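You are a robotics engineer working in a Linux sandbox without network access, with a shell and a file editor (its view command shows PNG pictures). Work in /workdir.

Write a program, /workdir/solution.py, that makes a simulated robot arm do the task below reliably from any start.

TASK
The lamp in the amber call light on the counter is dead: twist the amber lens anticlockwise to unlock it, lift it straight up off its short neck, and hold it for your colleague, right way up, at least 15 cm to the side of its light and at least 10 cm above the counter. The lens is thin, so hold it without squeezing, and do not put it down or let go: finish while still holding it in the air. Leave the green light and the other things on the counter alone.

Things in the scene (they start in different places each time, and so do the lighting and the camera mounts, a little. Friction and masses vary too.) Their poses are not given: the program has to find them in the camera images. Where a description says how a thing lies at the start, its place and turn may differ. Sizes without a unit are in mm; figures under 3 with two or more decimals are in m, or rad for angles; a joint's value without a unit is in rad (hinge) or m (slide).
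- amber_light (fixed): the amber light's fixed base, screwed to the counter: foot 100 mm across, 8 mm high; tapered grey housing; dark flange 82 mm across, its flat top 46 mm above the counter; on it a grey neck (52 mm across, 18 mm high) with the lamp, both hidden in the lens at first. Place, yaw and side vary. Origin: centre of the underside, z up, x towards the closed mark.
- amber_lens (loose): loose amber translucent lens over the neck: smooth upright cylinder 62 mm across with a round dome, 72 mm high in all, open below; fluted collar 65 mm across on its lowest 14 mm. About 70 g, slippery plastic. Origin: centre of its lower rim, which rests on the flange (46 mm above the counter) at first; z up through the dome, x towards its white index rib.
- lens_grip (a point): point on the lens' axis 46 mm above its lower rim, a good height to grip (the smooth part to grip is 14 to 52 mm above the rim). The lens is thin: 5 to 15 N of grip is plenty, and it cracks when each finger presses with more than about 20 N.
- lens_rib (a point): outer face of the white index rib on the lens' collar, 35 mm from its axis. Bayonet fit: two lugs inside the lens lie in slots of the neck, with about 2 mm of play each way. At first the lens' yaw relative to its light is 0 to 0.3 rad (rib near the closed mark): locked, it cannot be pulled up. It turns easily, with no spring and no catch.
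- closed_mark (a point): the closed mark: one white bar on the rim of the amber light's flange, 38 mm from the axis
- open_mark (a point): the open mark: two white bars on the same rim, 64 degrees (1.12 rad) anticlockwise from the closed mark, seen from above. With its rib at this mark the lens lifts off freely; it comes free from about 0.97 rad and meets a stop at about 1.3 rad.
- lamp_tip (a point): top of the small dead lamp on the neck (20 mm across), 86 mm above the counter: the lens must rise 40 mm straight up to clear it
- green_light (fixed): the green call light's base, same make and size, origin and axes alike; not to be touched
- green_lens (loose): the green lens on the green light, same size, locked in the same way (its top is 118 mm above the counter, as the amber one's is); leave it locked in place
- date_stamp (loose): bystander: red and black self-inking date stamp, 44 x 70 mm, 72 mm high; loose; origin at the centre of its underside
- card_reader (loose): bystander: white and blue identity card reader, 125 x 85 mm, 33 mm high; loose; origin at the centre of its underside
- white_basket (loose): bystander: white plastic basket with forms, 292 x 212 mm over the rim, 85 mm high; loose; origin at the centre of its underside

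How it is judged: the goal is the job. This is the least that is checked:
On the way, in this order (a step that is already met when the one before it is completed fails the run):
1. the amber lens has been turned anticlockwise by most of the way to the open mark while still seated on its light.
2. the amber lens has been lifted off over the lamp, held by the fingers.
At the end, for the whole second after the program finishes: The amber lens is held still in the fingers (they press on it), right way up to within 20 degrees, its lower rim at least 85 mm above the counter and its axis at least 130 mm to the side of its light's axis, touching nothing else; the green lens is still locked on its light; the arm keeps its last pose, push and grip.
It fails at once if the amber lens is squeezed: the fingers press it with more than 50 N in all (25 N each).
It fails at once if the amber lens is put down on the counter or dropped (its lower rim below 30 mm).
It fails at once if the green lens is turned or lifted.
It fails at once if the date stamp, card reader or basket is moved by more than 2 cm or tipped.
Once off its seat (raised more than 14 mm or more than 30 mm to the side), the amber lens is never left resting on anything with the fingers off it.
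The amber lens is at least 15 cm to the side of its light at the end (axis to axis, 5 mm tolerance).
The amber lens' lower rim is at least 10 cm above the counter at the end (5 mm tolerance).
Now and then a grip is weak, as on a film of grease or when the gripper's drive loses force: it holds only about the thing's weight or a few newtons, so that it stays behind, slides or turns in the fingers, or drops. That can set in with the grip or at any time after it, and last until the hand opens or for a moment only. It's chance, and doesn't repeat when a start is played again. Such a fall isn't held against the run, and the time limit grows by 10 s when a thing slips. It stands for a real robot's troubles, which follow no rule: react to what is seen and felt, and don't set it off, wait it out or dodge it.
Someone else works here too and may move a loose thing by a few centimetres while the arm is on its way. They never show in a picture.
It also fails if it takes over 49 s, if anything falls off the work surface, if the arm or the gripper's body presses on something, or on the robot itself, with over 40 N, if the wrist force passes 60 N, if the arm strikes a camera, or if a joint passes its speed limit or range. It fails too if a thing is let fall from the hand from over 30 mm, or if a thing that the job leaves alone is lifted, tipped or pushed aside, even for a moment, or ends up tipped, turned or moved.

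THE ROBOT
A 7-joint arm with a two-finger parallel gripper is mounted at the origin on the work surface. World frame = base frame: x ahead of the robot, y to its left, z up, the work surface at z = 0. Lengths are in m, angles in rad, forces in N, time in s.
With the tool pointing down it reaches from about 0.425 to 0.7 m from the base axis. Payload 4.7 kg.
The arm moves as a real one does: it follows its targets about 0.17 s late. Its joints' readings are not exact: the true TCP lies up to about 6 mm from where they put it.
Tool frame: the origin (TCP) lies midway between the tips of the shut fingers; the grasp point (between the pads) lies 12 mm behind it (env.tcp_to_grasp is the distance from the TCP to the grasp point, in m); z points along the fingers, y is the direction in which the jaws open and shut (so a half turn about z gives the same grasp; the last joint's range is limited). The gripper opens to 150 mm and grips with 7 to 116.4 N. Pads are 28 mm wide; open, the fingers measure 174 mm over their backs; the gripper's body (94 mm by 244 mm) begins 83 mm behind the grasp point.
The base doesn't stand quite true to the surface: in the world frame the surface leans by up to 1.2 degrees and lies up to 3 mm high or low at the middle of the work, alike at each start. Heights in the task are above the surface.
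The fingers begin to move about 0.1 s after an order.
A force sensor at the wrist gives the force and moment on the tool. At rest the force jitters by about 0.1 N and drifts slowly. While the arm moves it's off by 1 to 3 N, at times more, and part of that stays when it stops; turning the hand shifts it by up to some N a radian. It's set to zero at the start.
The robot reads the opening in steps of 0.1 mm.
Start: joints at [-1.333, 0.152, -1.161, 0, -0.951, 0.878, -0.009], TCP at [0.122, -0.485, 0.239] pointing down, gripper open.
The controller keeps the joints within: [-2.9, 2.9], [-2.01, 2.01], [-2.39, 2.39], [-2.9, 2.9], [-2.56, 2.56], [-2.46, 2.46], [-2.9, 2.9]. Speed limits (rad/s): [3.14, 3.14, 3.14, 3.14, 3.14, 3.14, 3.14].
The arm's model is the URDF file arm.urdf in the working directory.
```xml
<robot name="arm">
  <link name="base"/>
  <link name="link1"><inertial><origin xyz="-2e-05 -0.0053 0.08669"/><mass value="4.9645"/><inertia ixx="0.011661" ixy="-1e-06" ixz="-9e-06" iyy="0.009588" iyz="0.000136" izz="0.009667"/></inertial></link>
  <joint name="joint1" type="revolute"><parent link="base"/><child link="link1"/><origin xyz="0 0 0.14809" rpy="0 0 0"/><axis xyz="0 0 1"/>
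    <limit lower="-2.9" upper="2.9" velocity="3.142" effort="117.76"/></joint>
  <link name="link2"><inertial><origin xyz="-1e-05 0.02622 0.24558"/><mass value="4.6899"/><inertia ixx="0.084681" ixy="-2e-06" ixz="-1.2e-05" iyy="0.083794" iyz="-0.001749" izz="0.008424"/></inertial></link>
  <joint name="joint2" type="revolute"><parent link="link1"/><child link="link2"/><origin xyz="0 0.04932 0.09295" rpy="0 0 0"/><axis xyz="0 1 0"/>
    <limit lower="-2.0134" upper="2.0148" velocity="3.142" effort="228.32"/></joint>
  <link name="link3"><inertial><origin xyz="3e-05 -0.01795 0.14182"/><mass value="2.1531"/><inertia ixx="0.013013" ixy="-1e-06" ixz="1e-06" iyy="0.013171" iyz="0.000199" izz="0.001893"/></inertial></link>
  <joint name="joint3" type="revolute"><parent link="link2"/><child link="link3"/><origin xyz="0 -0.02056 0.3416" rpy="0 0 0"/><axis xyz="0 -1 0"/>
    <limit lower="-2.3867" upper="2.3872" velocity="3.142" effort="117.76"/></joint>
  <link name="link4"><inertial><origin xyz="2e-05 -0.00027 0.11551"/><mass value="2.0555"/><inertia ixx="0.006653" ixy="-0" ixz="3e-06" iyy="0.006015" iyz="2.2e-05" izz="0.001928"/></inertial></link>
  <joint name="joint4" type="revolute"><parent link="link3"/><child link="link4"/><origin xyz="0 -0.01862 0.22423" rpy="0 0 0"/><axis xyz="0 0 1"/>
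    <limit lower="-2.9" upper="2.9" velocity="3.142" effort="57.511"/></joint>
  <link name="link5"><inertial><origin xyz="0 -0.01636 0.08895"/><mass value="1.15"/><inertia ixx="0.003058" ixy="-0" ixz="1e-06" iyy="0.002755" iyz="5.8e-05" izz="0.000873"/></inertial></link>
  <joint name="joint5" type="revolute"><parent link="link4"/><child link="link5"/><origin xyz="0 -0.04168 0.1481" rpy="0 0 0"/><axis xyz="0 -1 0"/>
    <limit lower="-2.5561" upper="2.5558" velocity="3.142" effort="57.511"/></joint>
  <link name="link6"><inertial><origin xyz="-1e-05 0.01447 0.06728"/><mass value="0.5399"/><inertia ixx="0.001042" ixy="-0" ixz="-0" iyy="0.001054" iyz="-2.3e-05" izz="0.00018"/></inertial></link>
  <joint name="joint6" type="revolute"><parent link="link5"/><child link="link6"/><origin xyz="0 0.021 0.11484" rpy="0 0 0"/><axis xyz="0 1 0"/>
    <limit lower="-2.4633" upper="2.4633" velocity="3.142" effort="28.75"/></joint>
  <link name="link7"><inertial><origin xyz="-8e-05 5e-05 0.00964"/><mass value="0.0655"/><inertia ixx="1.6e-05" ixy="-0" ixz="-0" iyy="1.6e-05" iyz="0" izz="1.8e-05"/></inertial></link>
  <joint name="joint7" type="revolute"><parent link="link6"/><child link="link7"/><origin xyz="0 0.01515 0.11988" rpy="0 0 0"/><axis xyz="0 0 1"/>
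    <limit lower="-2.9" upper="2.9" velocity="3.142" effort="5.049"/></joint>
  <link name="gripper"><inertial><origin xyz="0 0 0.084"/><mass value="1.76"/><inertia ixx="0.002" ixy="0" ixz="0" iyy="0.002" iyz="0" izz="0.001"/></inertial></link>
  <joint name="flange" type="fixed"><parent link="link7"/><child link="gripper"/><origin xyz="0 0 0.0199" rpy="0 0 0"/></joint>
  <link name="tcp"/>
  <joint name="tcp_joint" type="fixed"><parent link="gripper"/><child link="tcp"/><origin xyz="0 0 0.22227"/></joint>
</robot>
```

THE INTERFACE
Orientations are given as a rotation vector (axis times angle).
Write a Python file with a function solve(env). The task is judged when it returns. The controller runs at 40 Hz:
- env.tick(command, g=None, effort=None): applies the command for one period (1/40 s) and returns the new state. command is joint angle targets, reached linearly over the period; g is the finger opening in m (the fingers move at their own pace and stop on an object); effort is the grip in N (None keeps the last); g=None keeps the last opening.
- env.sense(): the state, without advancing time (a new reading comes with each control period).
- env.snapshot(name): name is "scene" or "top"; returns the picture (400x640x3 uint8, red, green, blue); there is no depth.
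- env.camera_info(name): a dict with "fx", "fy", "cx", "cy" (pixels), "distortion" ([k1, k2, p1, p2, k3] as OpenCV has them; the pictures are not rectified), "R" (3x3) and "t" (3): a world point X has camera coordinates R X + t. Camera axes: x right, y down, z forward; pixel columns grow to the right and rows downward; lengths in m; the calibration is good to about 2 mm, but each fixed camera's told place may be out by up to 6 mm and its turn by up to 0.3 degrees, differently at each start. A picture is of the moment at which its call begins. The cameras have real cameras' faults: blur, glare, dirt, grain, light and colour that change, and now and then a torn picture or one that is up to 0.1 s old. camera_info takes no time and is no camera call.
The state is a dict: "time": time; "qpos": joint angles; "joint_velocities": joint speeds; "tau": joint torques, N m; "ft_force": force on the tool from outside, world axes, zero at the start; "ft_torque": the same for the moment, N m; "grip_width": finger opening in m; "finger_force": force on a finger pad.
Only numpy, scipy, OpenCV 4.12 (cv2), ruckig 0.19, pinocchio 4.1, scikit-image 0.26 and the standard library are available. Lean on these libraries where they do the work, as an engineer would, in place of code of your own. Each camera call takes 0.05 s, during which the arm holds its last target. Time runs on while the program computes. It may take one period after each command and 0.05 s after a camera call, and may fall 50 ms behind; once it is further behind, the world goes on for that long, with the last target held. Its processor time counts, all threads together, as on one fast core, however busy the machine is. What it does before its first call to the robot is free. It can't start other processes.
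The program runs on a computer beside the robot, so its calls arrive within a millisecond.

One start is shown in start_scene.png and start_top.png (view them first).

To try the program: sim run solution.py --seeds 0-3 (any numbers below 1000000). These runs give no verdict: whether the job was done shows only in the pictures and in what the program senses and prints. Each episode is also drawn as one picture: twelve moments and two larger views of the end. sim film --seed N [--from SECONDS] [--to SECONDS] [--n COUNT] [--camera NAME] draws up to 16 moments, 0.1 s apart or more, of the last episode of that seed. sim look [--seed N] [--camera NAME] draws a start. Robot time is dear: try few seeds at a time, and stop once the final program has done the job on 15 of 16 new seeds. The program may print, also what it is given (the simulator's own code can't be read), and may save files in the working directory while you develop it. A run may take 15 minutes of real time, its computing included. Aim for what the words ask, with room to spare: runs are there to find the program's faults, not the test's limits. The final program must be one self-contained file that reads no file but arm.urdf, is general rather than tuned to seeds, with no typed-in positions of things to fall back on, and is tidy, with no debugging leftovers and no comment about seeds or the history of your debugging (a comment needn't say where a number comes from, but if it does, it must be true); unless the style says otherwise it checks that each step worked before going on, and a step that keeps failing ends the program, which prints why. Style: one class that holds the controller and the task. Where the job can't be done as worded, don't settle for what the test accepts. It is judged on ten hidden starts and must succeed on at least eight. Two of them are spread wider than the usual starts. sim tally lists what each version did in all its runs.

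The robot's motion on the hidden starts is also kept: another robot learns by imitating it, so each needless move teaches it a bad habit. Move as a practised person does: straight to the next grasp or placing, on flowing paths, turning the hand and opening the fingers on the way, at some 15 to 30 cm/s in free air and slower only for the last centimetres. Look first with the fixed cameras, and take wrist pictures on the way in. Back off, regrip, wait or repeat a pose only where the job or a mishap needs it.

View /workdir/start_scene.png

View /workdir/start_top.png

```bash
cd /workdir; ls -la; sim --help; cat arm.urdf | head -5; nproc; python3 --version
```

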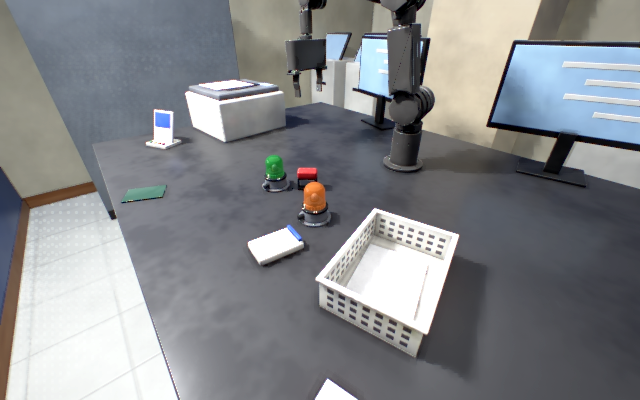

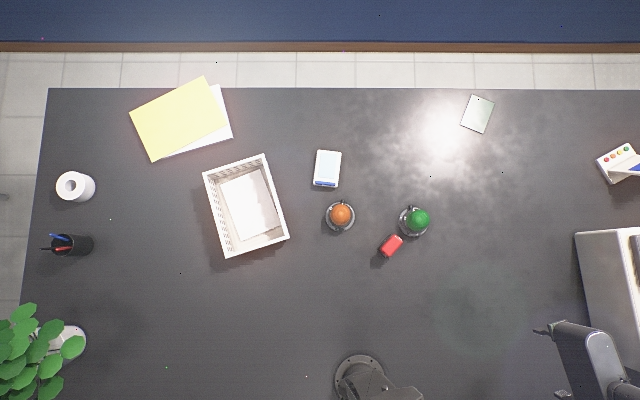

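```text
total 616
drwxr-xr-x  3 agent agent   4096 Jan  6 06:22 .
drwxr-xr-x 23 root  root    4096 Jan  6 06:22 ..
-rw-r--r--  1 agent agent   3478 Jan  1  1970 arm.urdf
drwxr-xr-x  2 agent agent   4096 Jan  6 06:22 pics
-rw-r--r--  1 agent agent 267100 Jan  1  1970 start_scene.png
-rw-r--r--  1 agent agent 343030 Jan  1  1970 start_top.png
usage: sim [-h] {run,look,film,tally} ...

positional arguments:
  {run,look,film,tally}

options:
  -h, --help            show this help message and exit
<robot name="arm">
  <link name="base"/>
  <link name="link1"><inertial><origin xyz="-2e-05 -0.0053 0.08669"/><mass value="4.9645"/><inertia ixx="0.011661" ixy="-1e-06" ixz="-9e-06" iyy="0.009588" iyz="0.000136" izz="0.009667"/></inertial></link>
  <joint name="joint1" type="revolute"><parent link="base"/><child link="link1"/><origin xyz="0 0 0.14809" rpy="0 0 0"/><axis xyz="0 0 1"/>
    <limit lower="-2.9" upper="2.9" velocity="3.142" effort="117.76"/></joint>
4
Python 3.13.15
```

```bash
cd /workdir; for c in run look film tally; do sim $c --help; done; ls pics; python3 -c "import cv2,pinocchio,ruckig,scipy;print(cv2.__version__,pinocchio.__version__,scipy.__version__)"; python3 -c "import matplotlib"
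```

```text
usage: sim run [-h] [--seeds SEEDS] [--film] program

positional arguments:
  program

options:
  -h, --help     show this help message and exit
  --seeds SEEDS
  --film
usage: sim look [-h] [--seed SEED] [--camera CAMERA]

options:
  -h, --help       show this help message and exit
  --seed SEED
  --camera CAMERA
usage: sim film [-h] [--seed SEED] [--from START] [--to STOP] [--n N]
                [--camera CAMERA]

options:
  -h, --help       show this help message and exit
  --seed SEED
  --from START
  --to STOP
  --n N
  --camera CAMERA
usage: sim tally [-h] [program]

positional arguments:
  program

options:
  -h, --help  show this help message and exit
4.12.0 4.1.0 1.16.1
Traceback (most recent call last):
  File "<string>", line 1, in <module>
    import matplotlib
ModuleNotFoundError: No module named 'matplotlib'
```

```bash
cd /workdir; mkdir -p data; cat > grab.py <<'E'
import numpy as np, pickle, time, os
def solve(env):
    d={'info':{n:env.camera_info(n) for n in ('scene','top')},'img':{'scene':[],'top':[]}}
    for i in range(3):
        for n in ('scene','top'):
            d['img'][n].append(env.snapshot(n))
    d['s']=env.sense()
    print(d['info'],d['s'],env.tcp_to_grasp,[a for a in dir(env) if not a.startswith('_')])
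    k=0
    while os.path.exists(f'data/g{k}.pkl'):k+=1
    pickle.dump(d,open(f'data/g{k}.pkl','wb'))
E
time sim run grab.py --seeds 0-0; ls data pics
```

```text
seed 0: ran (1.6 s)
  peaks (forces smoothed over 0.04 s; joint_speed as a share of its limit): {'wrist_N': 4.32, 'joint_speed': 0.02}
  printed:
    {'scene': {'fx': 276.8148148148148, 'fy': 276.8148148148148, 'cx': 319.5, 'cy': 199.5, 'distortion': array([ 0.001 , -0.0002,  0.    ,  0.    ,  0.    ]), 'R': array([[-0.80945832,  0.58717626, -0.0011242 ],
           [ 0.3430395 ,  0.47134529, -0.81250078],
           [-0.47655128, -0.65807116, -0.58295902]]), 't': array([ 0.37853989, -0.18279858,  1.16163593])}, 'top': {'fx': 359.50000000000006, 'fy': 359.11111111111114, 'cx': 327.5388888888889, 'cy': 200.0, 'distortion': array([-5.457e-02,  6.415e-02,  2.800e-04, -1.000e-05, -2.073e-02]), 'R': array([[-0.00733454, -0.99997155,  0.00176028],
           [-0.98558626,  0.00693147, -0.16903161],
           [ 0.1690146 , -0.00297468, -0.98560906]]), 't': array([0.10189675, 0.56805419, 1.12719326])}} {'time': 0.3, 'qpos': array([-1.32766113,  0.15885965, -1.17129687,  0.00448655, -0.95633638,
            0.87414901, -0.0092722 ]), 'joint_velocities': array([ 0.00187602, -0.00954957,  0.01007397, -0.00390947,  0.00528509,
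           -0.00790969, -0.00015347]), 'tau': array([-2.81835705e-01, -2.87150364e+01,  2.27407294e+01, -8.87808551e-01,
            2.69797231e+00,  3.28022536e-01,  1.66783106e-02]), 'ft_force': array([0.11573116, 0.40260842, 1.23412781]), 'ft_torque': array([ 0.04794786, -0.02706547, -0.00188439]), 'finger_force': 0.0, 'grip_width': 0.149961} 0.0115 ['IKError', 'camera_info', 'sense', 'snapshot', 'tcp_to_grasp', 'tick']
1 run
data:
g0.pkl

pics:

real	0m5.968s
user	0m0.025s
sys	0m0.012s
```

```bash
cd /workdir; sed -i "s/    print(d\['info'\].*/    print(d['s']['qpos'])/" grab.py; sim run grab.py --seeds 1-11; ls . data pics; cat > mosaic.py <<'E'
import pickle,cv2,numpy as np,sys
for n in ('top','scene'):
    ims=[pickle.load(open(f'data/g{k}.pkl','rb'))['img'][n][0][...,::-1] for k in range(12)]
    cv2.imwrite(f'pics/m_{n}.png',np.vstack([np.hstack(ims[i*3:i*3+3]) for i in range(4)]))
E
python3 mosaic.py
```

```text
seed 1: ran (1.6 s)
  peaks (forces smoothed over 0.04 s; joint_speed as a share of its limit): {'wrist_N': 4.32, 'joint_speed': 0.02}
  printed:
    [-1.32764935  0.1588492  -1.17129366  0.00447876 -0.95634934  0.87414338
     -0.00927839]
seed 2: ran (1.6 s)
  peaks (forces smoothed over 0.04 s; joint_speed as a share of its limit): {'wrist_N': 4.32, 'joint_speed': 0.02}
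  printed:
    [-1.32765105  0.15886033 -1.17129776  0.00447847 -0.95634114  0.87413905
     -0.00927098]
seed 3: ran (1.6 s)
  peaks (forces smoothed over 0.04 s; joint_speed as a share of its limit): {'wrist_N': 4.32, 'joint_speed': 0.02}
  printed:
    [-1.32764063  0.15885878 -1.17129907  0.00447896 -0.95633237  0.87414616
     -0.00926926]
seed 4: ran (1.6 s)
  peaks (forces smoothed over 0.04 s; joint_speed as a share of its limit): {'wrist_N': 4.32, 'joint_speed': 0.02}
  printed:
    [-1.32764921  0.15885951 -1.17129492  0.00447855 -0.95634441  0.87414825
     -0.00927523]
seed 5: ran (1.6 s)
  peaks (forces smoothed over 0.04 s; joint_speed as a share of its limit): {'wrist_N': 4.32, 'joint_speed': 0.02}
  printed:
    [-1.32763959  0.15886469 -1.17128352  0.00448234 -0.95634301  0.8741508
     -0.00927519]
seed 6: ran (1.6 s)
  peaks (forces smoothed over 0.04 s; joint_speed as a share of its limit): {'wrist_N': 4.32, 'joint_speed': 0.02}
  printed:
    [-1.32764864  0.15885604 -1.17128094  0.00448586 -0.95634497  0.87413895
     -0.0092732 ]
seed 7: ran (1.6 s)
  peaks (forces smoothed over 0.04 s; joint_speed as a share of its limit): {'wrist_N': 4.32, 'joint_speed': 0.02}
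  printed:
    [-1.32765563  0.15885572 -1.17128991  0.00448033 -0.95635734  0.87414727
     -0.00927382]
seed 8: ran (1.6 s)
  peaks (forces smoothed over 0.04 s; joint_speed as a share of its limit): {'wrist_N': 4.32, 'joint_speed': 0.02}
  printed:
    [-1.32763991  0.15885605 -1.17129981  0.00447395 -0.95634416  0.87414402
     -0.00927094]
seed 9: ran (1.6 s)
  peaks (forces smoothed over 0.04 s; joint_speed as a share of its limit): {'wrist_N': 4.32, 'joint_speed': 0.02}
  printed:
    [-1.32765668  0.15885557 -1.17128871  0.0044943  -0.95635906  0.87414254
     -0.00926631]
seed 10: ran (1.6 s)
  peaks (forces smoothed over 0.04 s; joint_speed as a share of its limit): {'wrist_N': 4.32, 'joint_speed': 0.02}
  printed:
    [-1.32766098  0.15885921 -1.17128915  0.00447554 -0.95634887  0.87414799
     -0.00927273]
seed 11: ran (1.6 s)
  peaks (forces smoothed over 0.04 s; joint_speed as a share of its limit): {'wrist_N': 4.32, 'joint_speed': 0.02}
  printed:
    [-1.3276481   0.15885118 -1.17129805  0.00448386 -0.95634945  0.87414607
     -0.00927498]
11 run
.:
arm.urdf
data
grab.py
pics
start_scene.png
start_top.png

data:
g0.pkl
g1.pkl
g10.pkl
g11.pkl
g2.pkl
g3.pkl
g4.pkl
g5.pkl
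g6.pkl
g7.pkl
g8.pkl
g9.pkl

pics:
```

View /workdir/pics/m_top.png

View /workdir/pics/m_scene.png

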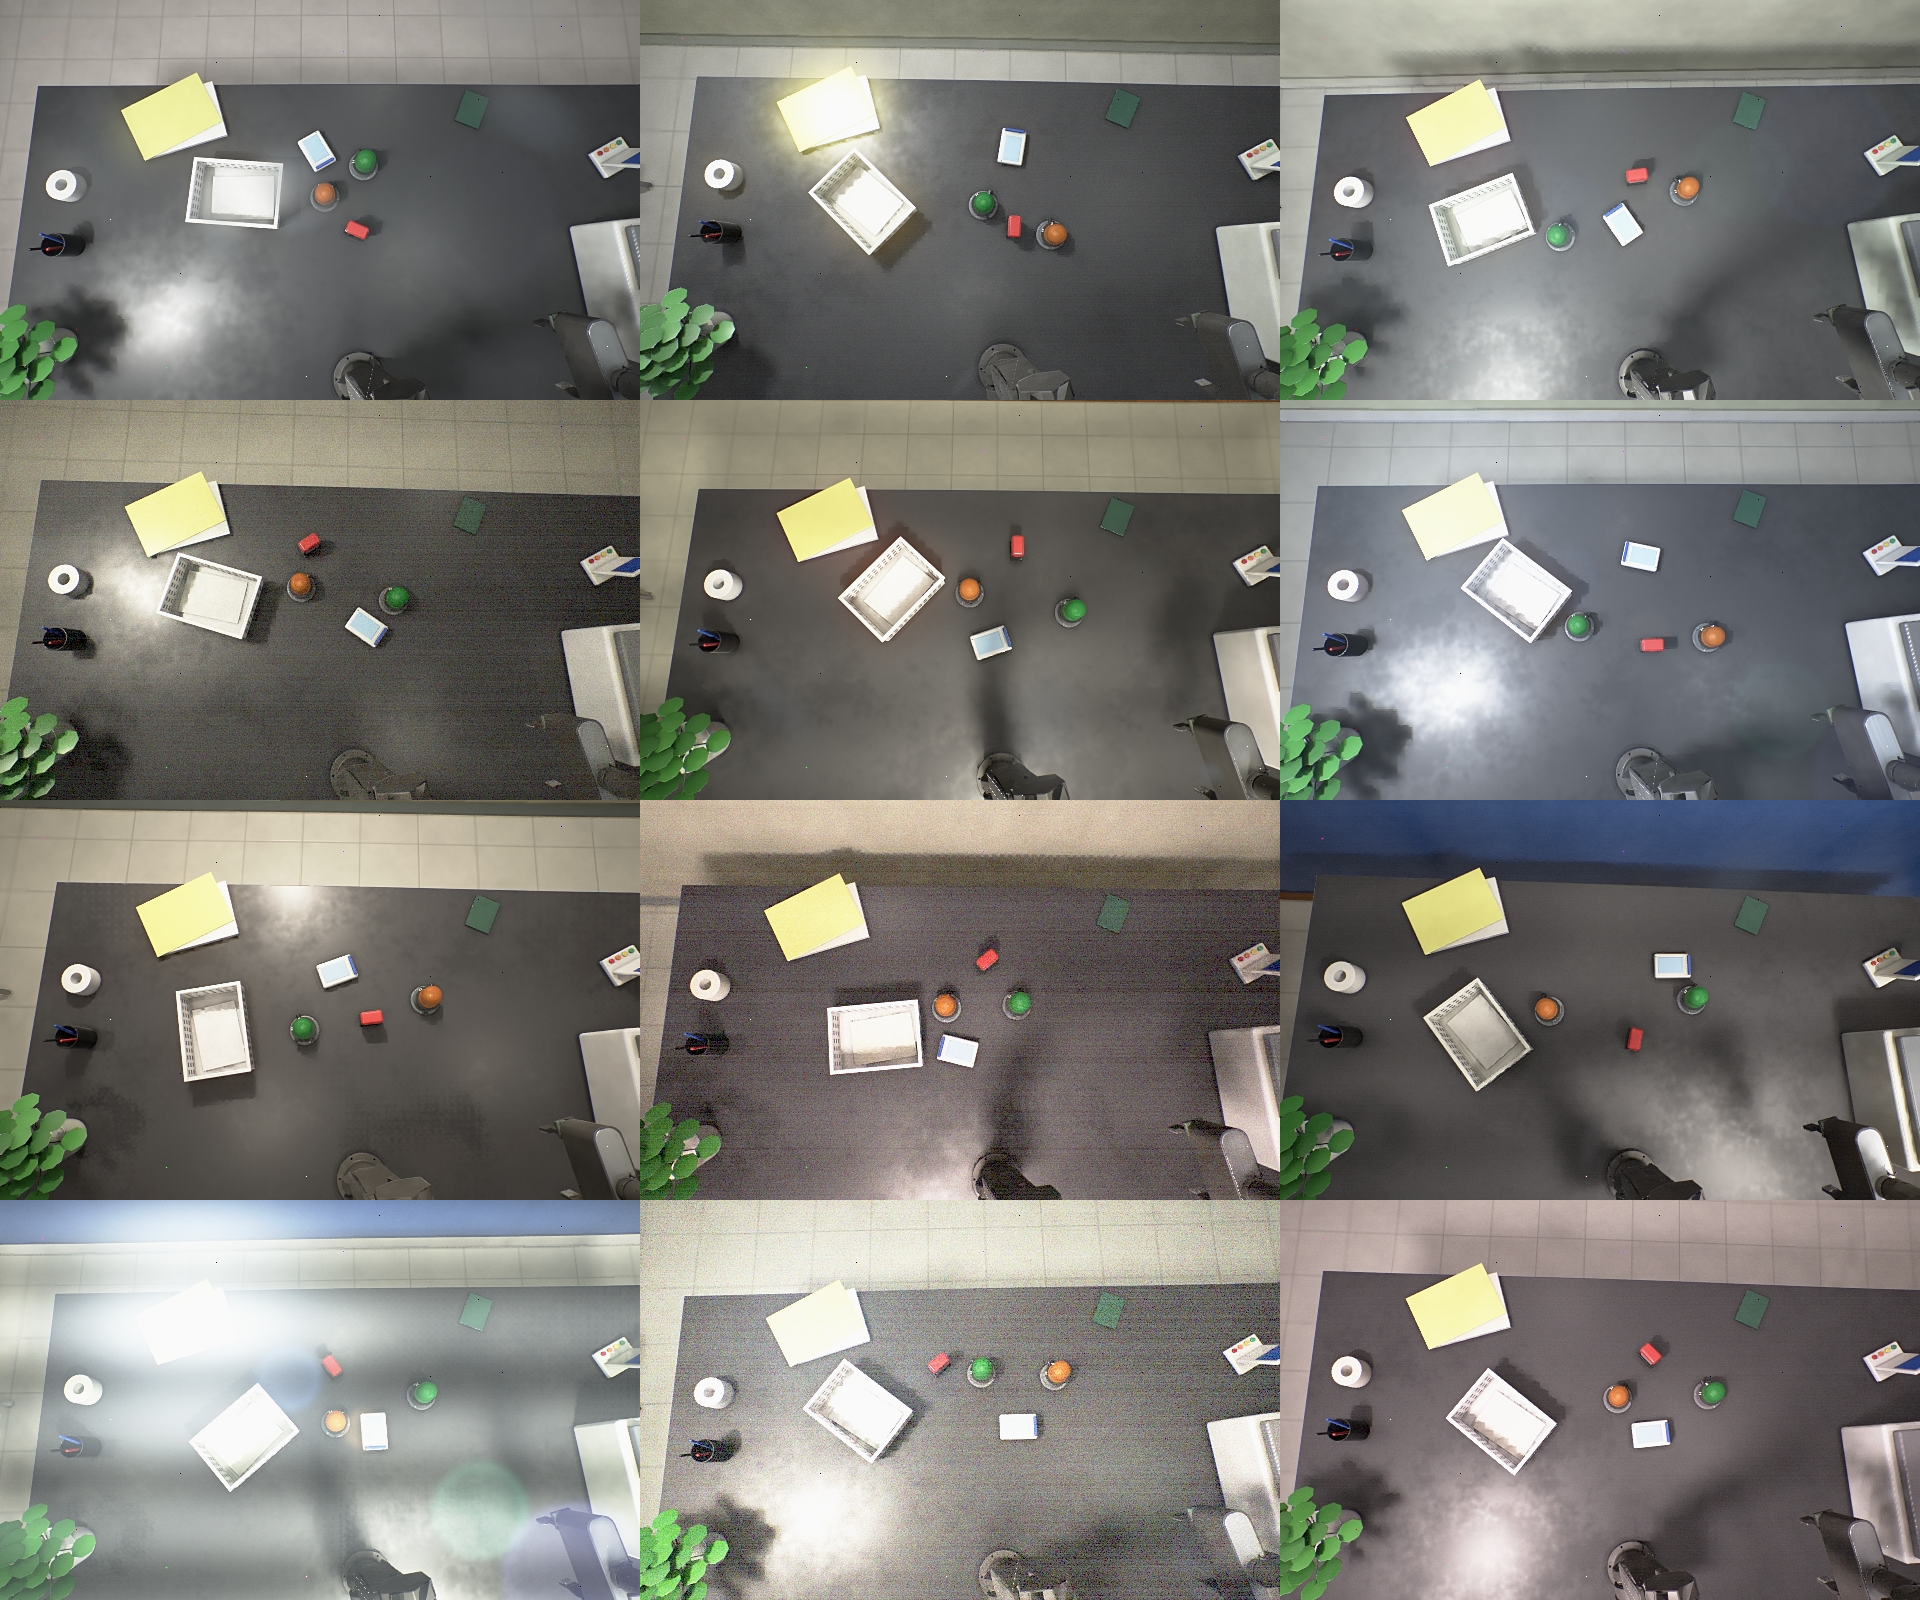

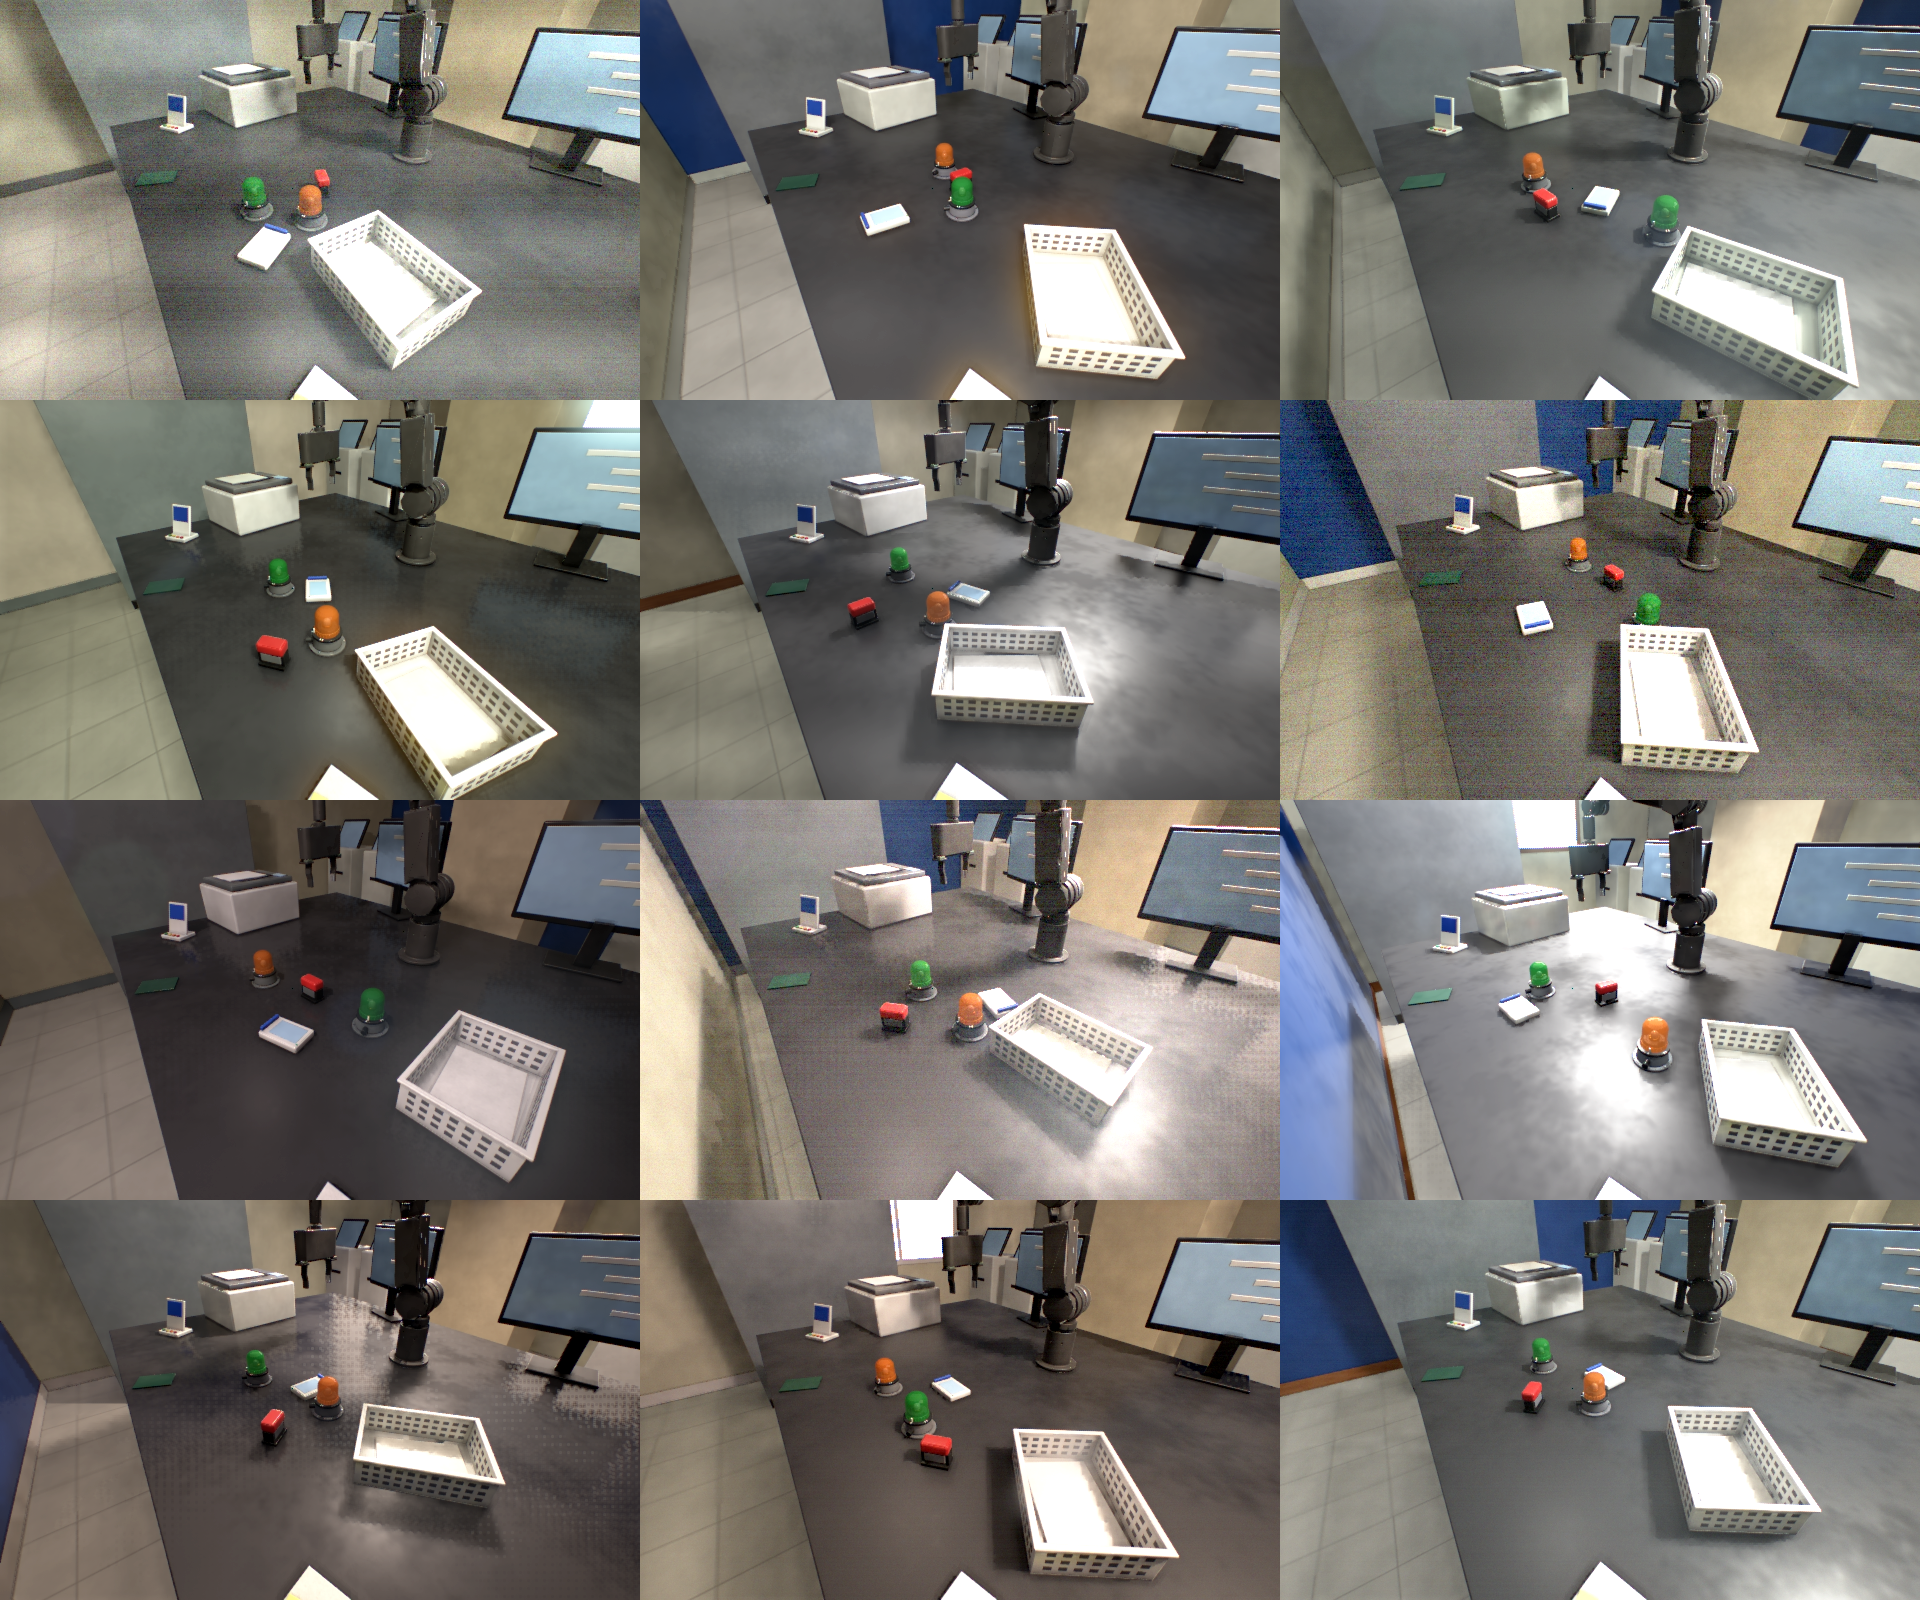

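```bash
cd /workdir; cat > zoom.py <<'E'
import pickle,cv2,numpy as np,sys
rows=[]
for n in ('top','scene'):
    t=[]
    for k in range(12):
        d=pickle.load(open(f'data/g{k}.pkl','rb'))
        im=np.mean(d['img'][n],0).astype(np.uint8)
        h=cv2.cvtColor(cv2.GaussianBlur(im,(0,0),1.5),cv2.COLOR_RGB2HSV)
        m=((h[...,0]>6)&(h[...,0]<22)&(h[...,1]>110)).astype(np.float32); m[:130]=0; m[:,450:]=0;m[:,:200]=0
        b=cv2.GaussianBlur(m,(0,0),6); y,x=np.unravel_index(b.argmax(),b.shape)
        print(k,n,x,y,im[y-3:y+3,x-3:x+3].mean((0,1)).round(),h[y,x])
        t.append(cv2.resize(im[y-30:y+30,x-30:x+30,::-1],None,fx=5,fy=5,interpolation=cv2.INTER_CUBIC))
    rows+= [np.hstack(t[:6]),np.hstack(t[6:])]
cv2.imwrite('pics/z.png',np.vstack(rows))
d=pickle.load(open(f'data/g11.pkl','rb'))
cv2.imwrite('pics/z2.png',cv2.resize(np.mean(d['img']['scene'],0).astype(np.uint8)[0:110,270:380,::-1],None,fx=7,fy=7,interpolation=cv2.INTER_CUBIC))
for k in range(12):
    d=pickle.load(open(f'data/g{k}.pkl','rb'))
    print([(-i['R'].T@i['t']).round(3) for i in d['info'].values()])
E
python3 zoom.py
```

View /workdir/pics/z.png

View /workdir/pics/z2.png

```text
0 top 325 192 [200. 134.  92.] [ 12 138 202]
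1 top 415 234 [200. 127.  75.] [ 13 157 201]
2 top 408 187 [234. 164. 104.] [ 14 138 238]
3 top 300 183 [203. 124.  71.] [ 12 163 203]
4 top 329 189 [232. 150.  82.] [ 14 160 236]
5 top 433 236 [225. 155. 106.] [ 12 131 228]
6 top 430 196 [209. 130.  72.] [ 13 162 210]
7 top 305 205 [239. 153.  88.] [ 13 157 242]
8 top 266 208 [213. 131.  77.] [ 12 158 219]
9 top 0 0 [nan nan nan] [109  80 140]
/workdir/zoom.py:11: RuntimeWarning: Mean of empty slice.
  print(k,n,x,y,im[y-3:y+3,x-3:x+3].mean((0,1)).round(),h[y,x])
numpy/_core/_methods.py:136: RuntimeWarning: invalid value encountered in divide
  ret = um.true_divide(
Traceback (most recent call last):
  File "/workdir/zoom.py", line 12, in <module>
    t.append(cv2.resize(im[y-30:y+30,x-30:x+30,::-1],None,fx=5,fy=5,interpolation=cv2.INTER_CUBIC))
             ~~~~~~~~~~^^^^^^^^^^^^^^^^^^^^^^^^^^^^^^^^^^^^^^^^^^^^^^^^^^^^^^^^^^^^^^^^^^^^^^^^^^^
cv2.error: OpenCV(4.12.0) /io/opencv/modules/imgproc/src/resize.cpp:4208: error: (-215:Assertion failed) !ssize.empty() in function 'resize'
```

```text
The path /workdir/pics/z.png does not exist. Please provide a valid path.
```

```text
The path /workdir/pics/z2.png does not exist. Please provide a valid path.
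```

```bash
cd /workdir; sed -i 's/(h\[...,0\]<22)&(h\[...,1\]>110)/(h[...,0]<26)\&(h[...,1]>70)/' zoom.py; python3 zoom.py
```

View /workdir/pics/z.png

View /workdir/pics/z2.png

```text
0 top 324 193 [205. 137.  95.] [ 12 135 209]
1 top 415 234 [200. 127.  75.] [ 13 157 201]
2 top 408 187 [234. 164. 104.] [ 14 138 238]
3 top 300 183 [203. 124.  71.] [ 12 163 203]
4 top 329 189 [232. 150.  82.] [ 14 160 236]
5 top 433 236 [225. 155. 106.] [ 12 131 228]
6 top 430 196 [209. 130.  72.] [ 13 162 210]
7 top 305 205 [239. 153.  88.] [ 13 157 242]
8 top 266 208 [213. 131.  77.] [ 12 158 219]
9 top 336 221 [245. 208. 157.] [ 18  90 245]
10 top 419 171 [245. 196. 122.] [ 19 124 246]
11 top 338 196 [241. 156.  96.] [ 13 148 244]
0 scene 310 200 [228. 151.  99.] [ 12 143 230]
1 scene 383 297 [110.  89.  59.] [ 18 121 110]
2 scene 253 165 [185. 109.  58.] [ 12 171 189]
3 scene 327 222 [220. 132.  65.] [ 13 181 218]
4 scene 297 206 [144.  87.  54.] [ 11 156 142]
5 scene 298 149 [222. 123.  50.] [ 12 189 227]
6 scene 263 162 [142.  72.  33.] [ 11 192 142]
7 scene 330 209 [208. 122.  88.] [  8 148 203]
8 scene 374 235 [207. 119.  61.] [ 12 182 202]
9 scene 328 192 [134.  66.  31.] [ 10 199 131]
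10 scene 245 170 [202. 102.  42.] [ 11 197 206]
11 scene 314 187 [191. 116.  66.] [ 12 167 191]
[array([0.923, 0.628, 0.529]), array([0.37 , 0.101, 1.207])]
[array([0.941, 0.619, 0.516]), array([0.377, 0.112, 1.234])]
[array([0.926, 0.607, 0.491]), array([0.352, 0.112, 1.228])]
[array([0.942, 0.634, 0.515]), array([0.364, 0.129, 1.233])]
[array([0.939, 0.644, 0.516]), array([0.353, 0.099, 1.231])]
[array([0.929, 0.616, 0.515]), array([0.362, 0.124, 1.219])]
[array([0.917, 0.611, 0.49 ]), array([0.349, 0.102, 1.212])]
[array([0.924, 0.623, 0.522]), array([0.39 , 0.098, 1.222])]
[array([0.956, 0.628, 0.49 ]), array([0.384, 0.12 , 1.224])]
[array([0.918, 0.645, 0.514]), array([0.359, 0.104, 1.238])]
[array([0.931, 0.635, 0.502]), array([0.363, 0.111, 1.232])]
[array([0.926, 0.633, 0.513]), array([0.389, 0.102, 1.238])]
```

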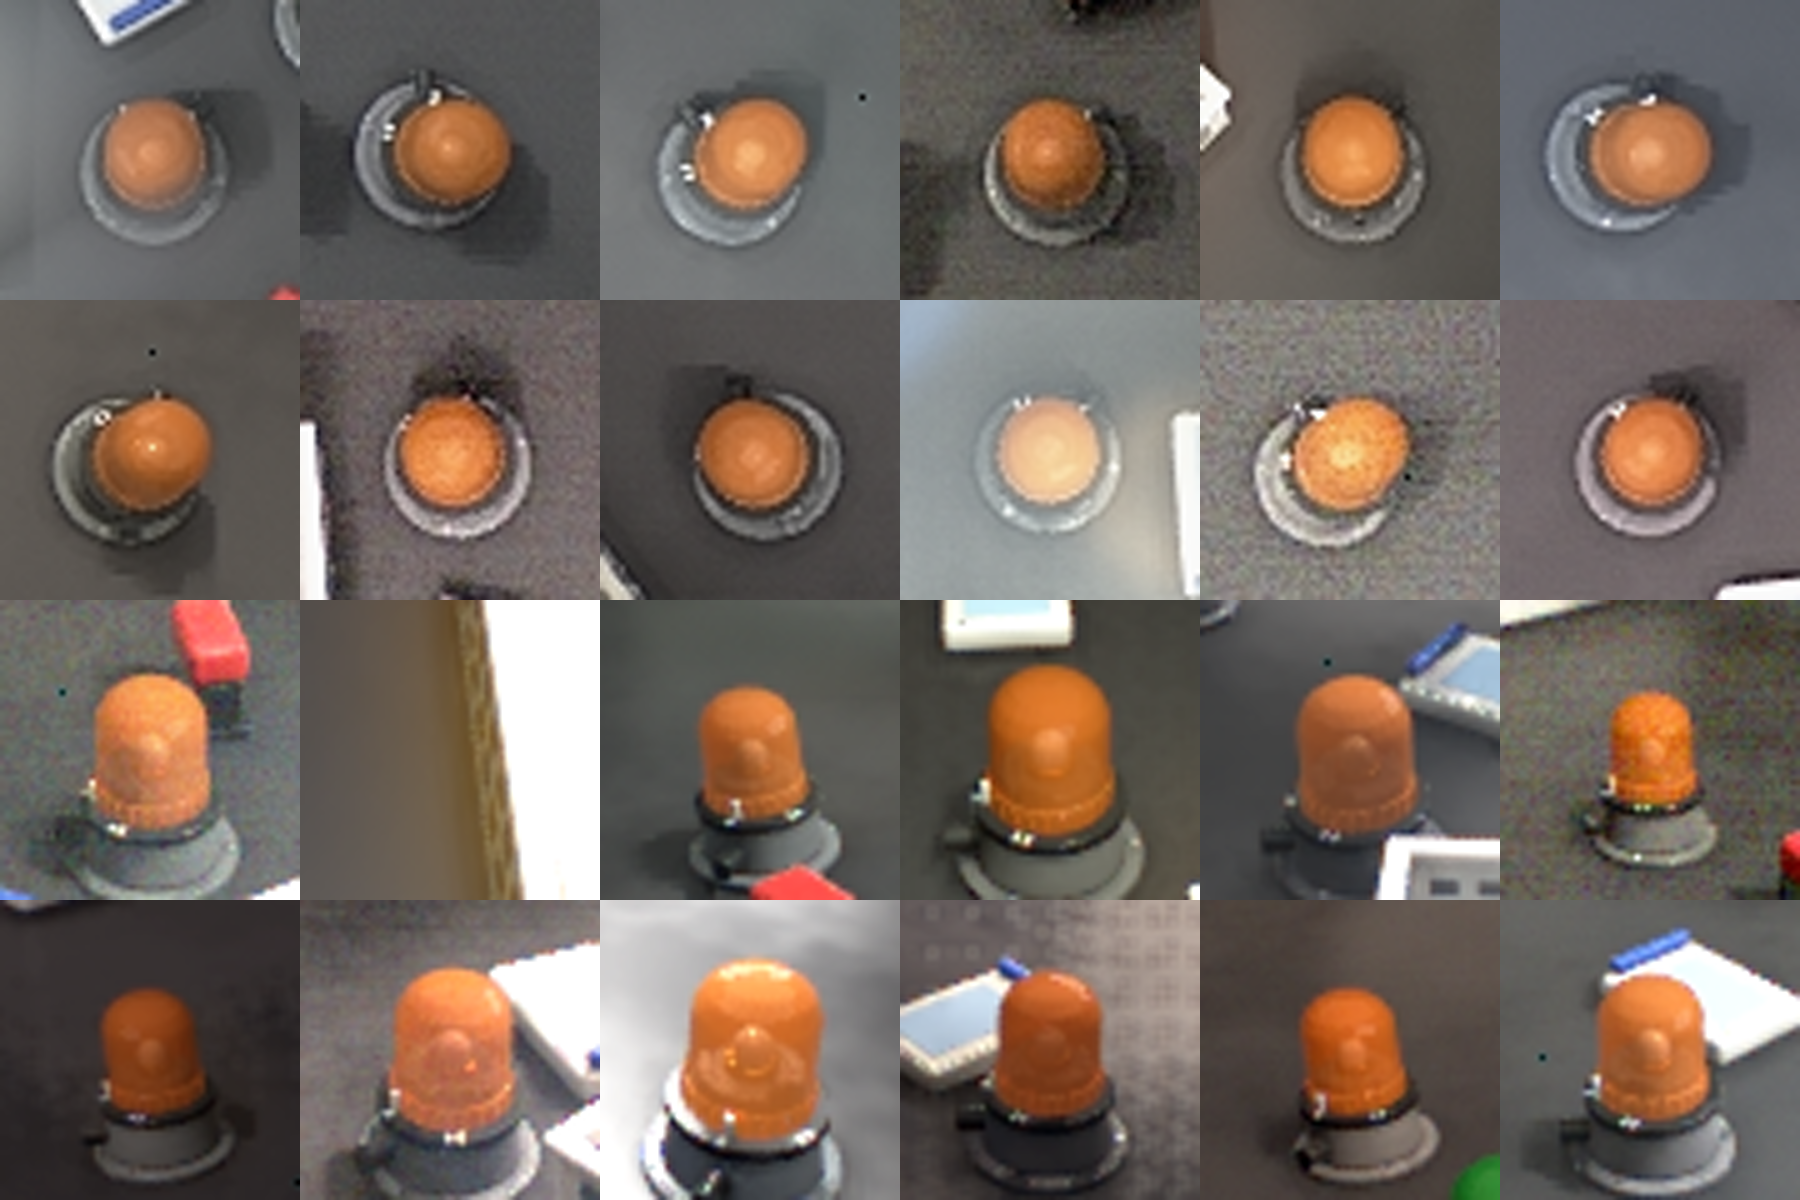

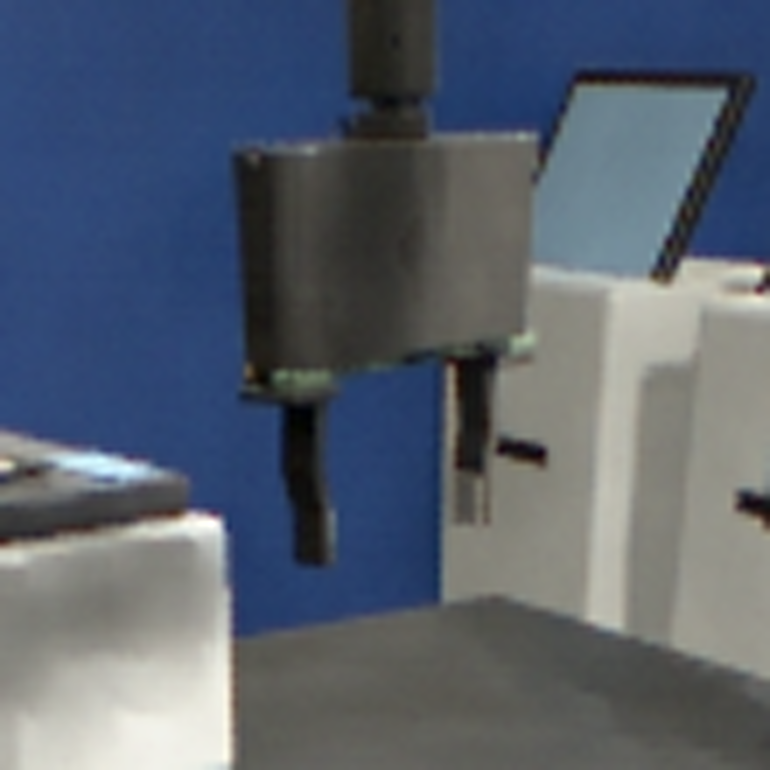

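```bash
cd /workdir; cat > vis.py <<'E'
import cv2, numpy as np
from scipy.optimize import least_squares
from skimage.feature import peak_local_max
LENS_RADIUS, LENS_HEIGHT, SEAT_HEIGHT = 0.031, 0.072, 0.046
def lens_points():
    a=np.linspace(0,2*np.pi,24,endpoint=False)
    dome=[(LENS_RADIUS*np.cos(t),0.052+0.020*np.sin(t)) for t in np.linspace(0,1.4,5)]
    return np.array([[r*np.cos(t),r*np.sin(t),z-LENS_HEIGHT/2] for r,z in [(0.0325,0),(0.0325,0.014)]+dome for t in a])
LENS=lens_points()
def project(c,X):
    return cv2.projectPoints(np.asarray(X,float).reshape(-1,3),cv2.Rodrigues(c['R'])[0],c['t'],c['K'],c['distortion'])[0][:,0]
def ray(c,uv):
    xy=cv2.undistortPoints(np.array([[uv]],float),c['K'],c['distortion'])[0,0]
    d=c['R'].T@np.append(xy,1); return -c['R'].T@c['t'], d/np.linalg.norm(d)
def on_plane(c,uv,z):
    o,d=ray(c,uv); return o+d*(z-o[2])/d[2]
def amber(im):
    r,g,b=cv2.split(cv2.GaussianBlur(im.astype(np.float32),(0,0),0.8))
    return np.clip(np.minimum(r-g,2*(g-b)),0,None)
def blobs(c,im,z):
    A=amber(im)
    D=cv2.GaussianBlur(A,(0,0),4)-cv2.blur(A,(51,51))
    out=[]
    for v,u in peak_local_max(D,min_distance=12,threshold_abs=6,num_peaks=12):
        X=on_plane(c,(u,v),z)
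        if not 0.25<np.hypot(*X[:2])<0.9: continue
        h=30; u0,v0=max(u-h,0),max(v-h,0)
        P=A[v0:v+h,u0:u+h]
        lo=np.percentile(P,30); hi=np.median(A[v-4:v+5,u-4:u+5])
        n,lab=cv2.connectedComponents((P>(lo+hi)/2).astype(np.uint8),connectivity=4)
        k=np.bincount(lab[v-v0-4:v-v0+5,u-u0-4:u-u0+5].ravel(),minlength=2)[1:].argmax()+1
        m=cv2.morphologyEx((lab==k).astype(np.uint8),cv2.MORPH_OPEN,np.ones((3,3)))
        if m.sum()<30: continue
        from scipy.ndimage import binary_fill_holes
        m=binary_fill_holes(m)
        cen=np.argwhere(m).mean(0)[::-1]+(u0,v0)
        X=on_plane(c,cen,z)
        M=cv2.moments(cv2.convexHull(project(c,X+LENS).astype(np.float32)))
        cen=cen+project(c,X)[0]-(M['m10']/M['m00'],M['m01']/M['m00'])
        out.append((D[v,u],m.sum()/M['m00'],cen,on_plane(c,cen,z)))
    return out
if __name__=='__main__':
    import pickle,time
    np.set_printoptions(precision=4,suppress=True)
    for k in range(12):
        d=pickle.load(open(f'data/g{k}.pkl','rb'))
        best={}
        for n,c in d['info'].items():
            c['K']=np.array([[c['fx'],0,c['cx']],[0,c['fy'],c['cy']],[0,0,1]])
            t=time.time();B=[blobs(c,im,0.082) for im in d['img'][n]];t=time.time()-t
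            print(k,n,'%.3f'%(t/3),[(round(float(b[0])),round(b[1],2).item(),b[3][:2]) for b in B[0]], np.std([b[0][3] for b in B],0)[:2])
            best[n]=B[0][0]
        A=0;b=0
        for n,c in d['info'].items():
            o,dd=ray(c,best[n][2]);P=np.eye(3)-np.outer(dd,dd);A=A+P;b=b+P@o
        print('    diff',(best['top'][3]-best['scene'][3])[:2]*1000,'tri',np.linalg.solve(A,b))
E
python3 vis.py
```

```text
0 scene 0.015 [(68, 0.87, array([0.5717, 0.0994])), (9, 3.29, array([-0.4554,  0.1685])), (8, 5.23, array([-0.4621,  0.1134])), (7, 1.43, array([-0.4494,  0.3124])), (7, 6.53, array([-0.5225, -0.114 ]))] [0.0007 0.0001]
0 top 0.011 [(52, 0.81, array([0.5885, 0.1094]))] [0. 0.]
    diff [16.8132 10.0404] tri [0.5835 0.1114 0.0944]
1 scene 0.015 [(74, 0.92, array([ 0.4426, -0.1539])), (12, 0.86, array([0.6632, 0.4296])), (9, 1.24, array([0.412 , 0.3258])), (8, 1.06, array([0.3817, 0.354 ])), (7, 0.75, array([0.511 , 0.5519])), (6, 3.63, array([-0.4274,  0.1675])), (6, 0.83, array([0.456 , 0.4823]))] [0. 0.]
1 top 0.011 [(57, 0.92, array([ 0.4423, -0.1609]))] [0.     0.0001]
    diff [-0.3009 -7.0064] tri [ 0.4409 -0.1602  0.0795]
2 scene 0.010 [(66, 0.88, array([ 0.6065, -0.1545])), (8, 0.3, array([0.6595, 0.0217]))] [0.0001 0.0001]
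2 top 0.008 [(60, 0.93, array([ 0.5982, -0.1519]))] [0. 0.]
    diff [-8.2785  2.558 ] tri [ 0.6023 -0.1548  0.0796]
3 scene 0.013 [(71, 0.89, array([0.6153, 0.1984])), (14, 0.61, array([0.7628, 0.1859])), (8, 0.93, array([0.6845, 0.4486]))] [0.0001 0.0001]
3 top 0.013 [(60, 0.85, array([0.6247, 0.1936])), (9, 0.59, array([0.7696, 0.1715]))] [0.0003 0.0002]
    diff [ 9.3664 -4.7972] tri [0.6203 0.1968 0.0844]
4 scene 0.011 [(57, 0.91, array([0.6005, 0.1076])), (7, 6.19, array([-0.4625,  0.122 ])), (7, 7.71, array([-0.5476, -0.1554]))] [0.0001 0.0003]
4 top 0.011 [(65, 0.95, array([0.6017, 0.1127])), (11, 3.64, array([0.7037, 0.4757])), (9, 0.75, array([ 0.7582, -0.0531])), (7, 1.98, array([0.7453, 0.2756]))] [0. 0.]
    diff [1.1377 5.0475] tri [0.602  0.112  0.0848]
5 scene 0.017 [(81, 0.93, array([ 0.4345, -0.2405])), (15, 0.33, array([ 0.4275, -0.0088])), (10, 0.55, array([0.5983, 0.4945])), (10, 5.44, array([-0.5446, -0.1565])), (9, 4.71, array([-0.4469,  0.132 ])), (9, 2.76, array([-0.4225,  0.1961]))] [0.0002 0.0009]
5 top 0.012 [(58, 0.91, array([ 0.4321, -0.2336]))] [0. 0.]
    diff [-2.4821  6.9299] tri [ 0.4344 -0.2351  0.0832]
6 scene 0.017 [(58, 0.91, array([ 0.5768, -0.2075])), (7, 5.34, array([-0.4438,  0.1308])), (6, 3.13, array([-0.4162,  0.1898]))] [0.0001 0.0001]
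6 top 0.016 [(61, 0.87, array([ 0.5837, -0.2091])), (8, 0.88, array([ 0.5143, -0.0168]))] [0.     0.0002]
    diff [ 6.9339 -1.6427] tri [ 0.5805 -0.2066  0.0842]
7 scene 0.023 [(70, 0.9, array([0.5521, 0.1671])), (13, 6.82, array([-0.4976, -0.1323])), (11, 9.04, array([-0.5012, -0.7811])), (10, 5.37, array([-0.4256,  0.124 ])), (9, 2.85, array([-0.3729,  0.5139])), (9, 6.85, array([ 0.3063, -0.8275]))] [0.0009 0.0007]
7 top 0.018 [(70, 0.99, array([0.5502, 0.1691])), (12, 2.2, array([0.3838, 0.3976])), (12, 1.8, array([0.3914, 0.3213])), (7, 0.35, array([0.7108, 0.0154])), (7, 1.8, array([ 0.2205, -0.7731])), (6, 0.3, array([ 0.0815, -0.8324]))] [0.     0.0002]
    diff [-1.9123  2.0502] tri [0.5513 0.1682 0.0821]
8 scene 0.016 [(67, 0.85, array([0.5359, 0.2938])), (9, 8.12, array([-0.5477, -0.1456])), (7, 5.49, array([-0.4224,  0.1495]))] [0. 0.]
8 top 0.013 [(65, 0.92, array([0.53  , 0.2882]))] [0.0001 0.0001]
    diff [-5.9809 -5.5929] tri [0.5305 0.2891 0.0766]
9 scene 0.020 [(62, 0.87, array([0.4961, 0.0937])), (11, 7.7, array([-0.4663, -0.1235])), (10, 4.75, array([-0.4771,  0.0782])), (8, 0.26, array([0.6871, 0.1101])), (7, 0.72, array([0.5013, 0.3604]))] [0.0001 0.0001]
9 top 0.016 [(23, 1.02, array([0.4907, 0.0941]))] [0.0004 0.0003]
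    diff [-5.4092  0.4418] tri [0.4926 0.0927 0.0799]
10 scene 0.018 [(77, 0.89, array([ 0.6508, -0.1996])), (11, 4.42, array([-0.3715,  0.2658])), (10, 2.81, array([-0.3953,  0.3337])), (9, 1.05, array([0.5181, 0.3607])), (8, 0.56, array([0.6959, 0.1955])), (8, 6.67, array([-0.5217, -0.1454]))] [0.     0.0001]
10 top 0.011 [(53, 1.02, array([ 0.6614, -0.201 ]))] [0.     0.0003]
    diff [10.6224 -1.4543] tri [ 0.6562 -0.1975  0.0857]
11 scene 0.026 [(71, 0.89, array([0.557 , 0.0655])), (6, 5.18, array([-0.4191,  0.1547])), (6, 0.37, array([ 0.7084, -0.0285]))] [0. 0.]
11 top 0.024 [(73, 0.95, array([0.5563, 0.0607])), (9, 1.14, array([0.418 , 0.4645])), (9, 1.39, array([0.4083, 0.4499]))] [0.0001 0.    ]
    diff [-0.7033 -4.8231] tri [0.5557 0.0613 0.0795]
```

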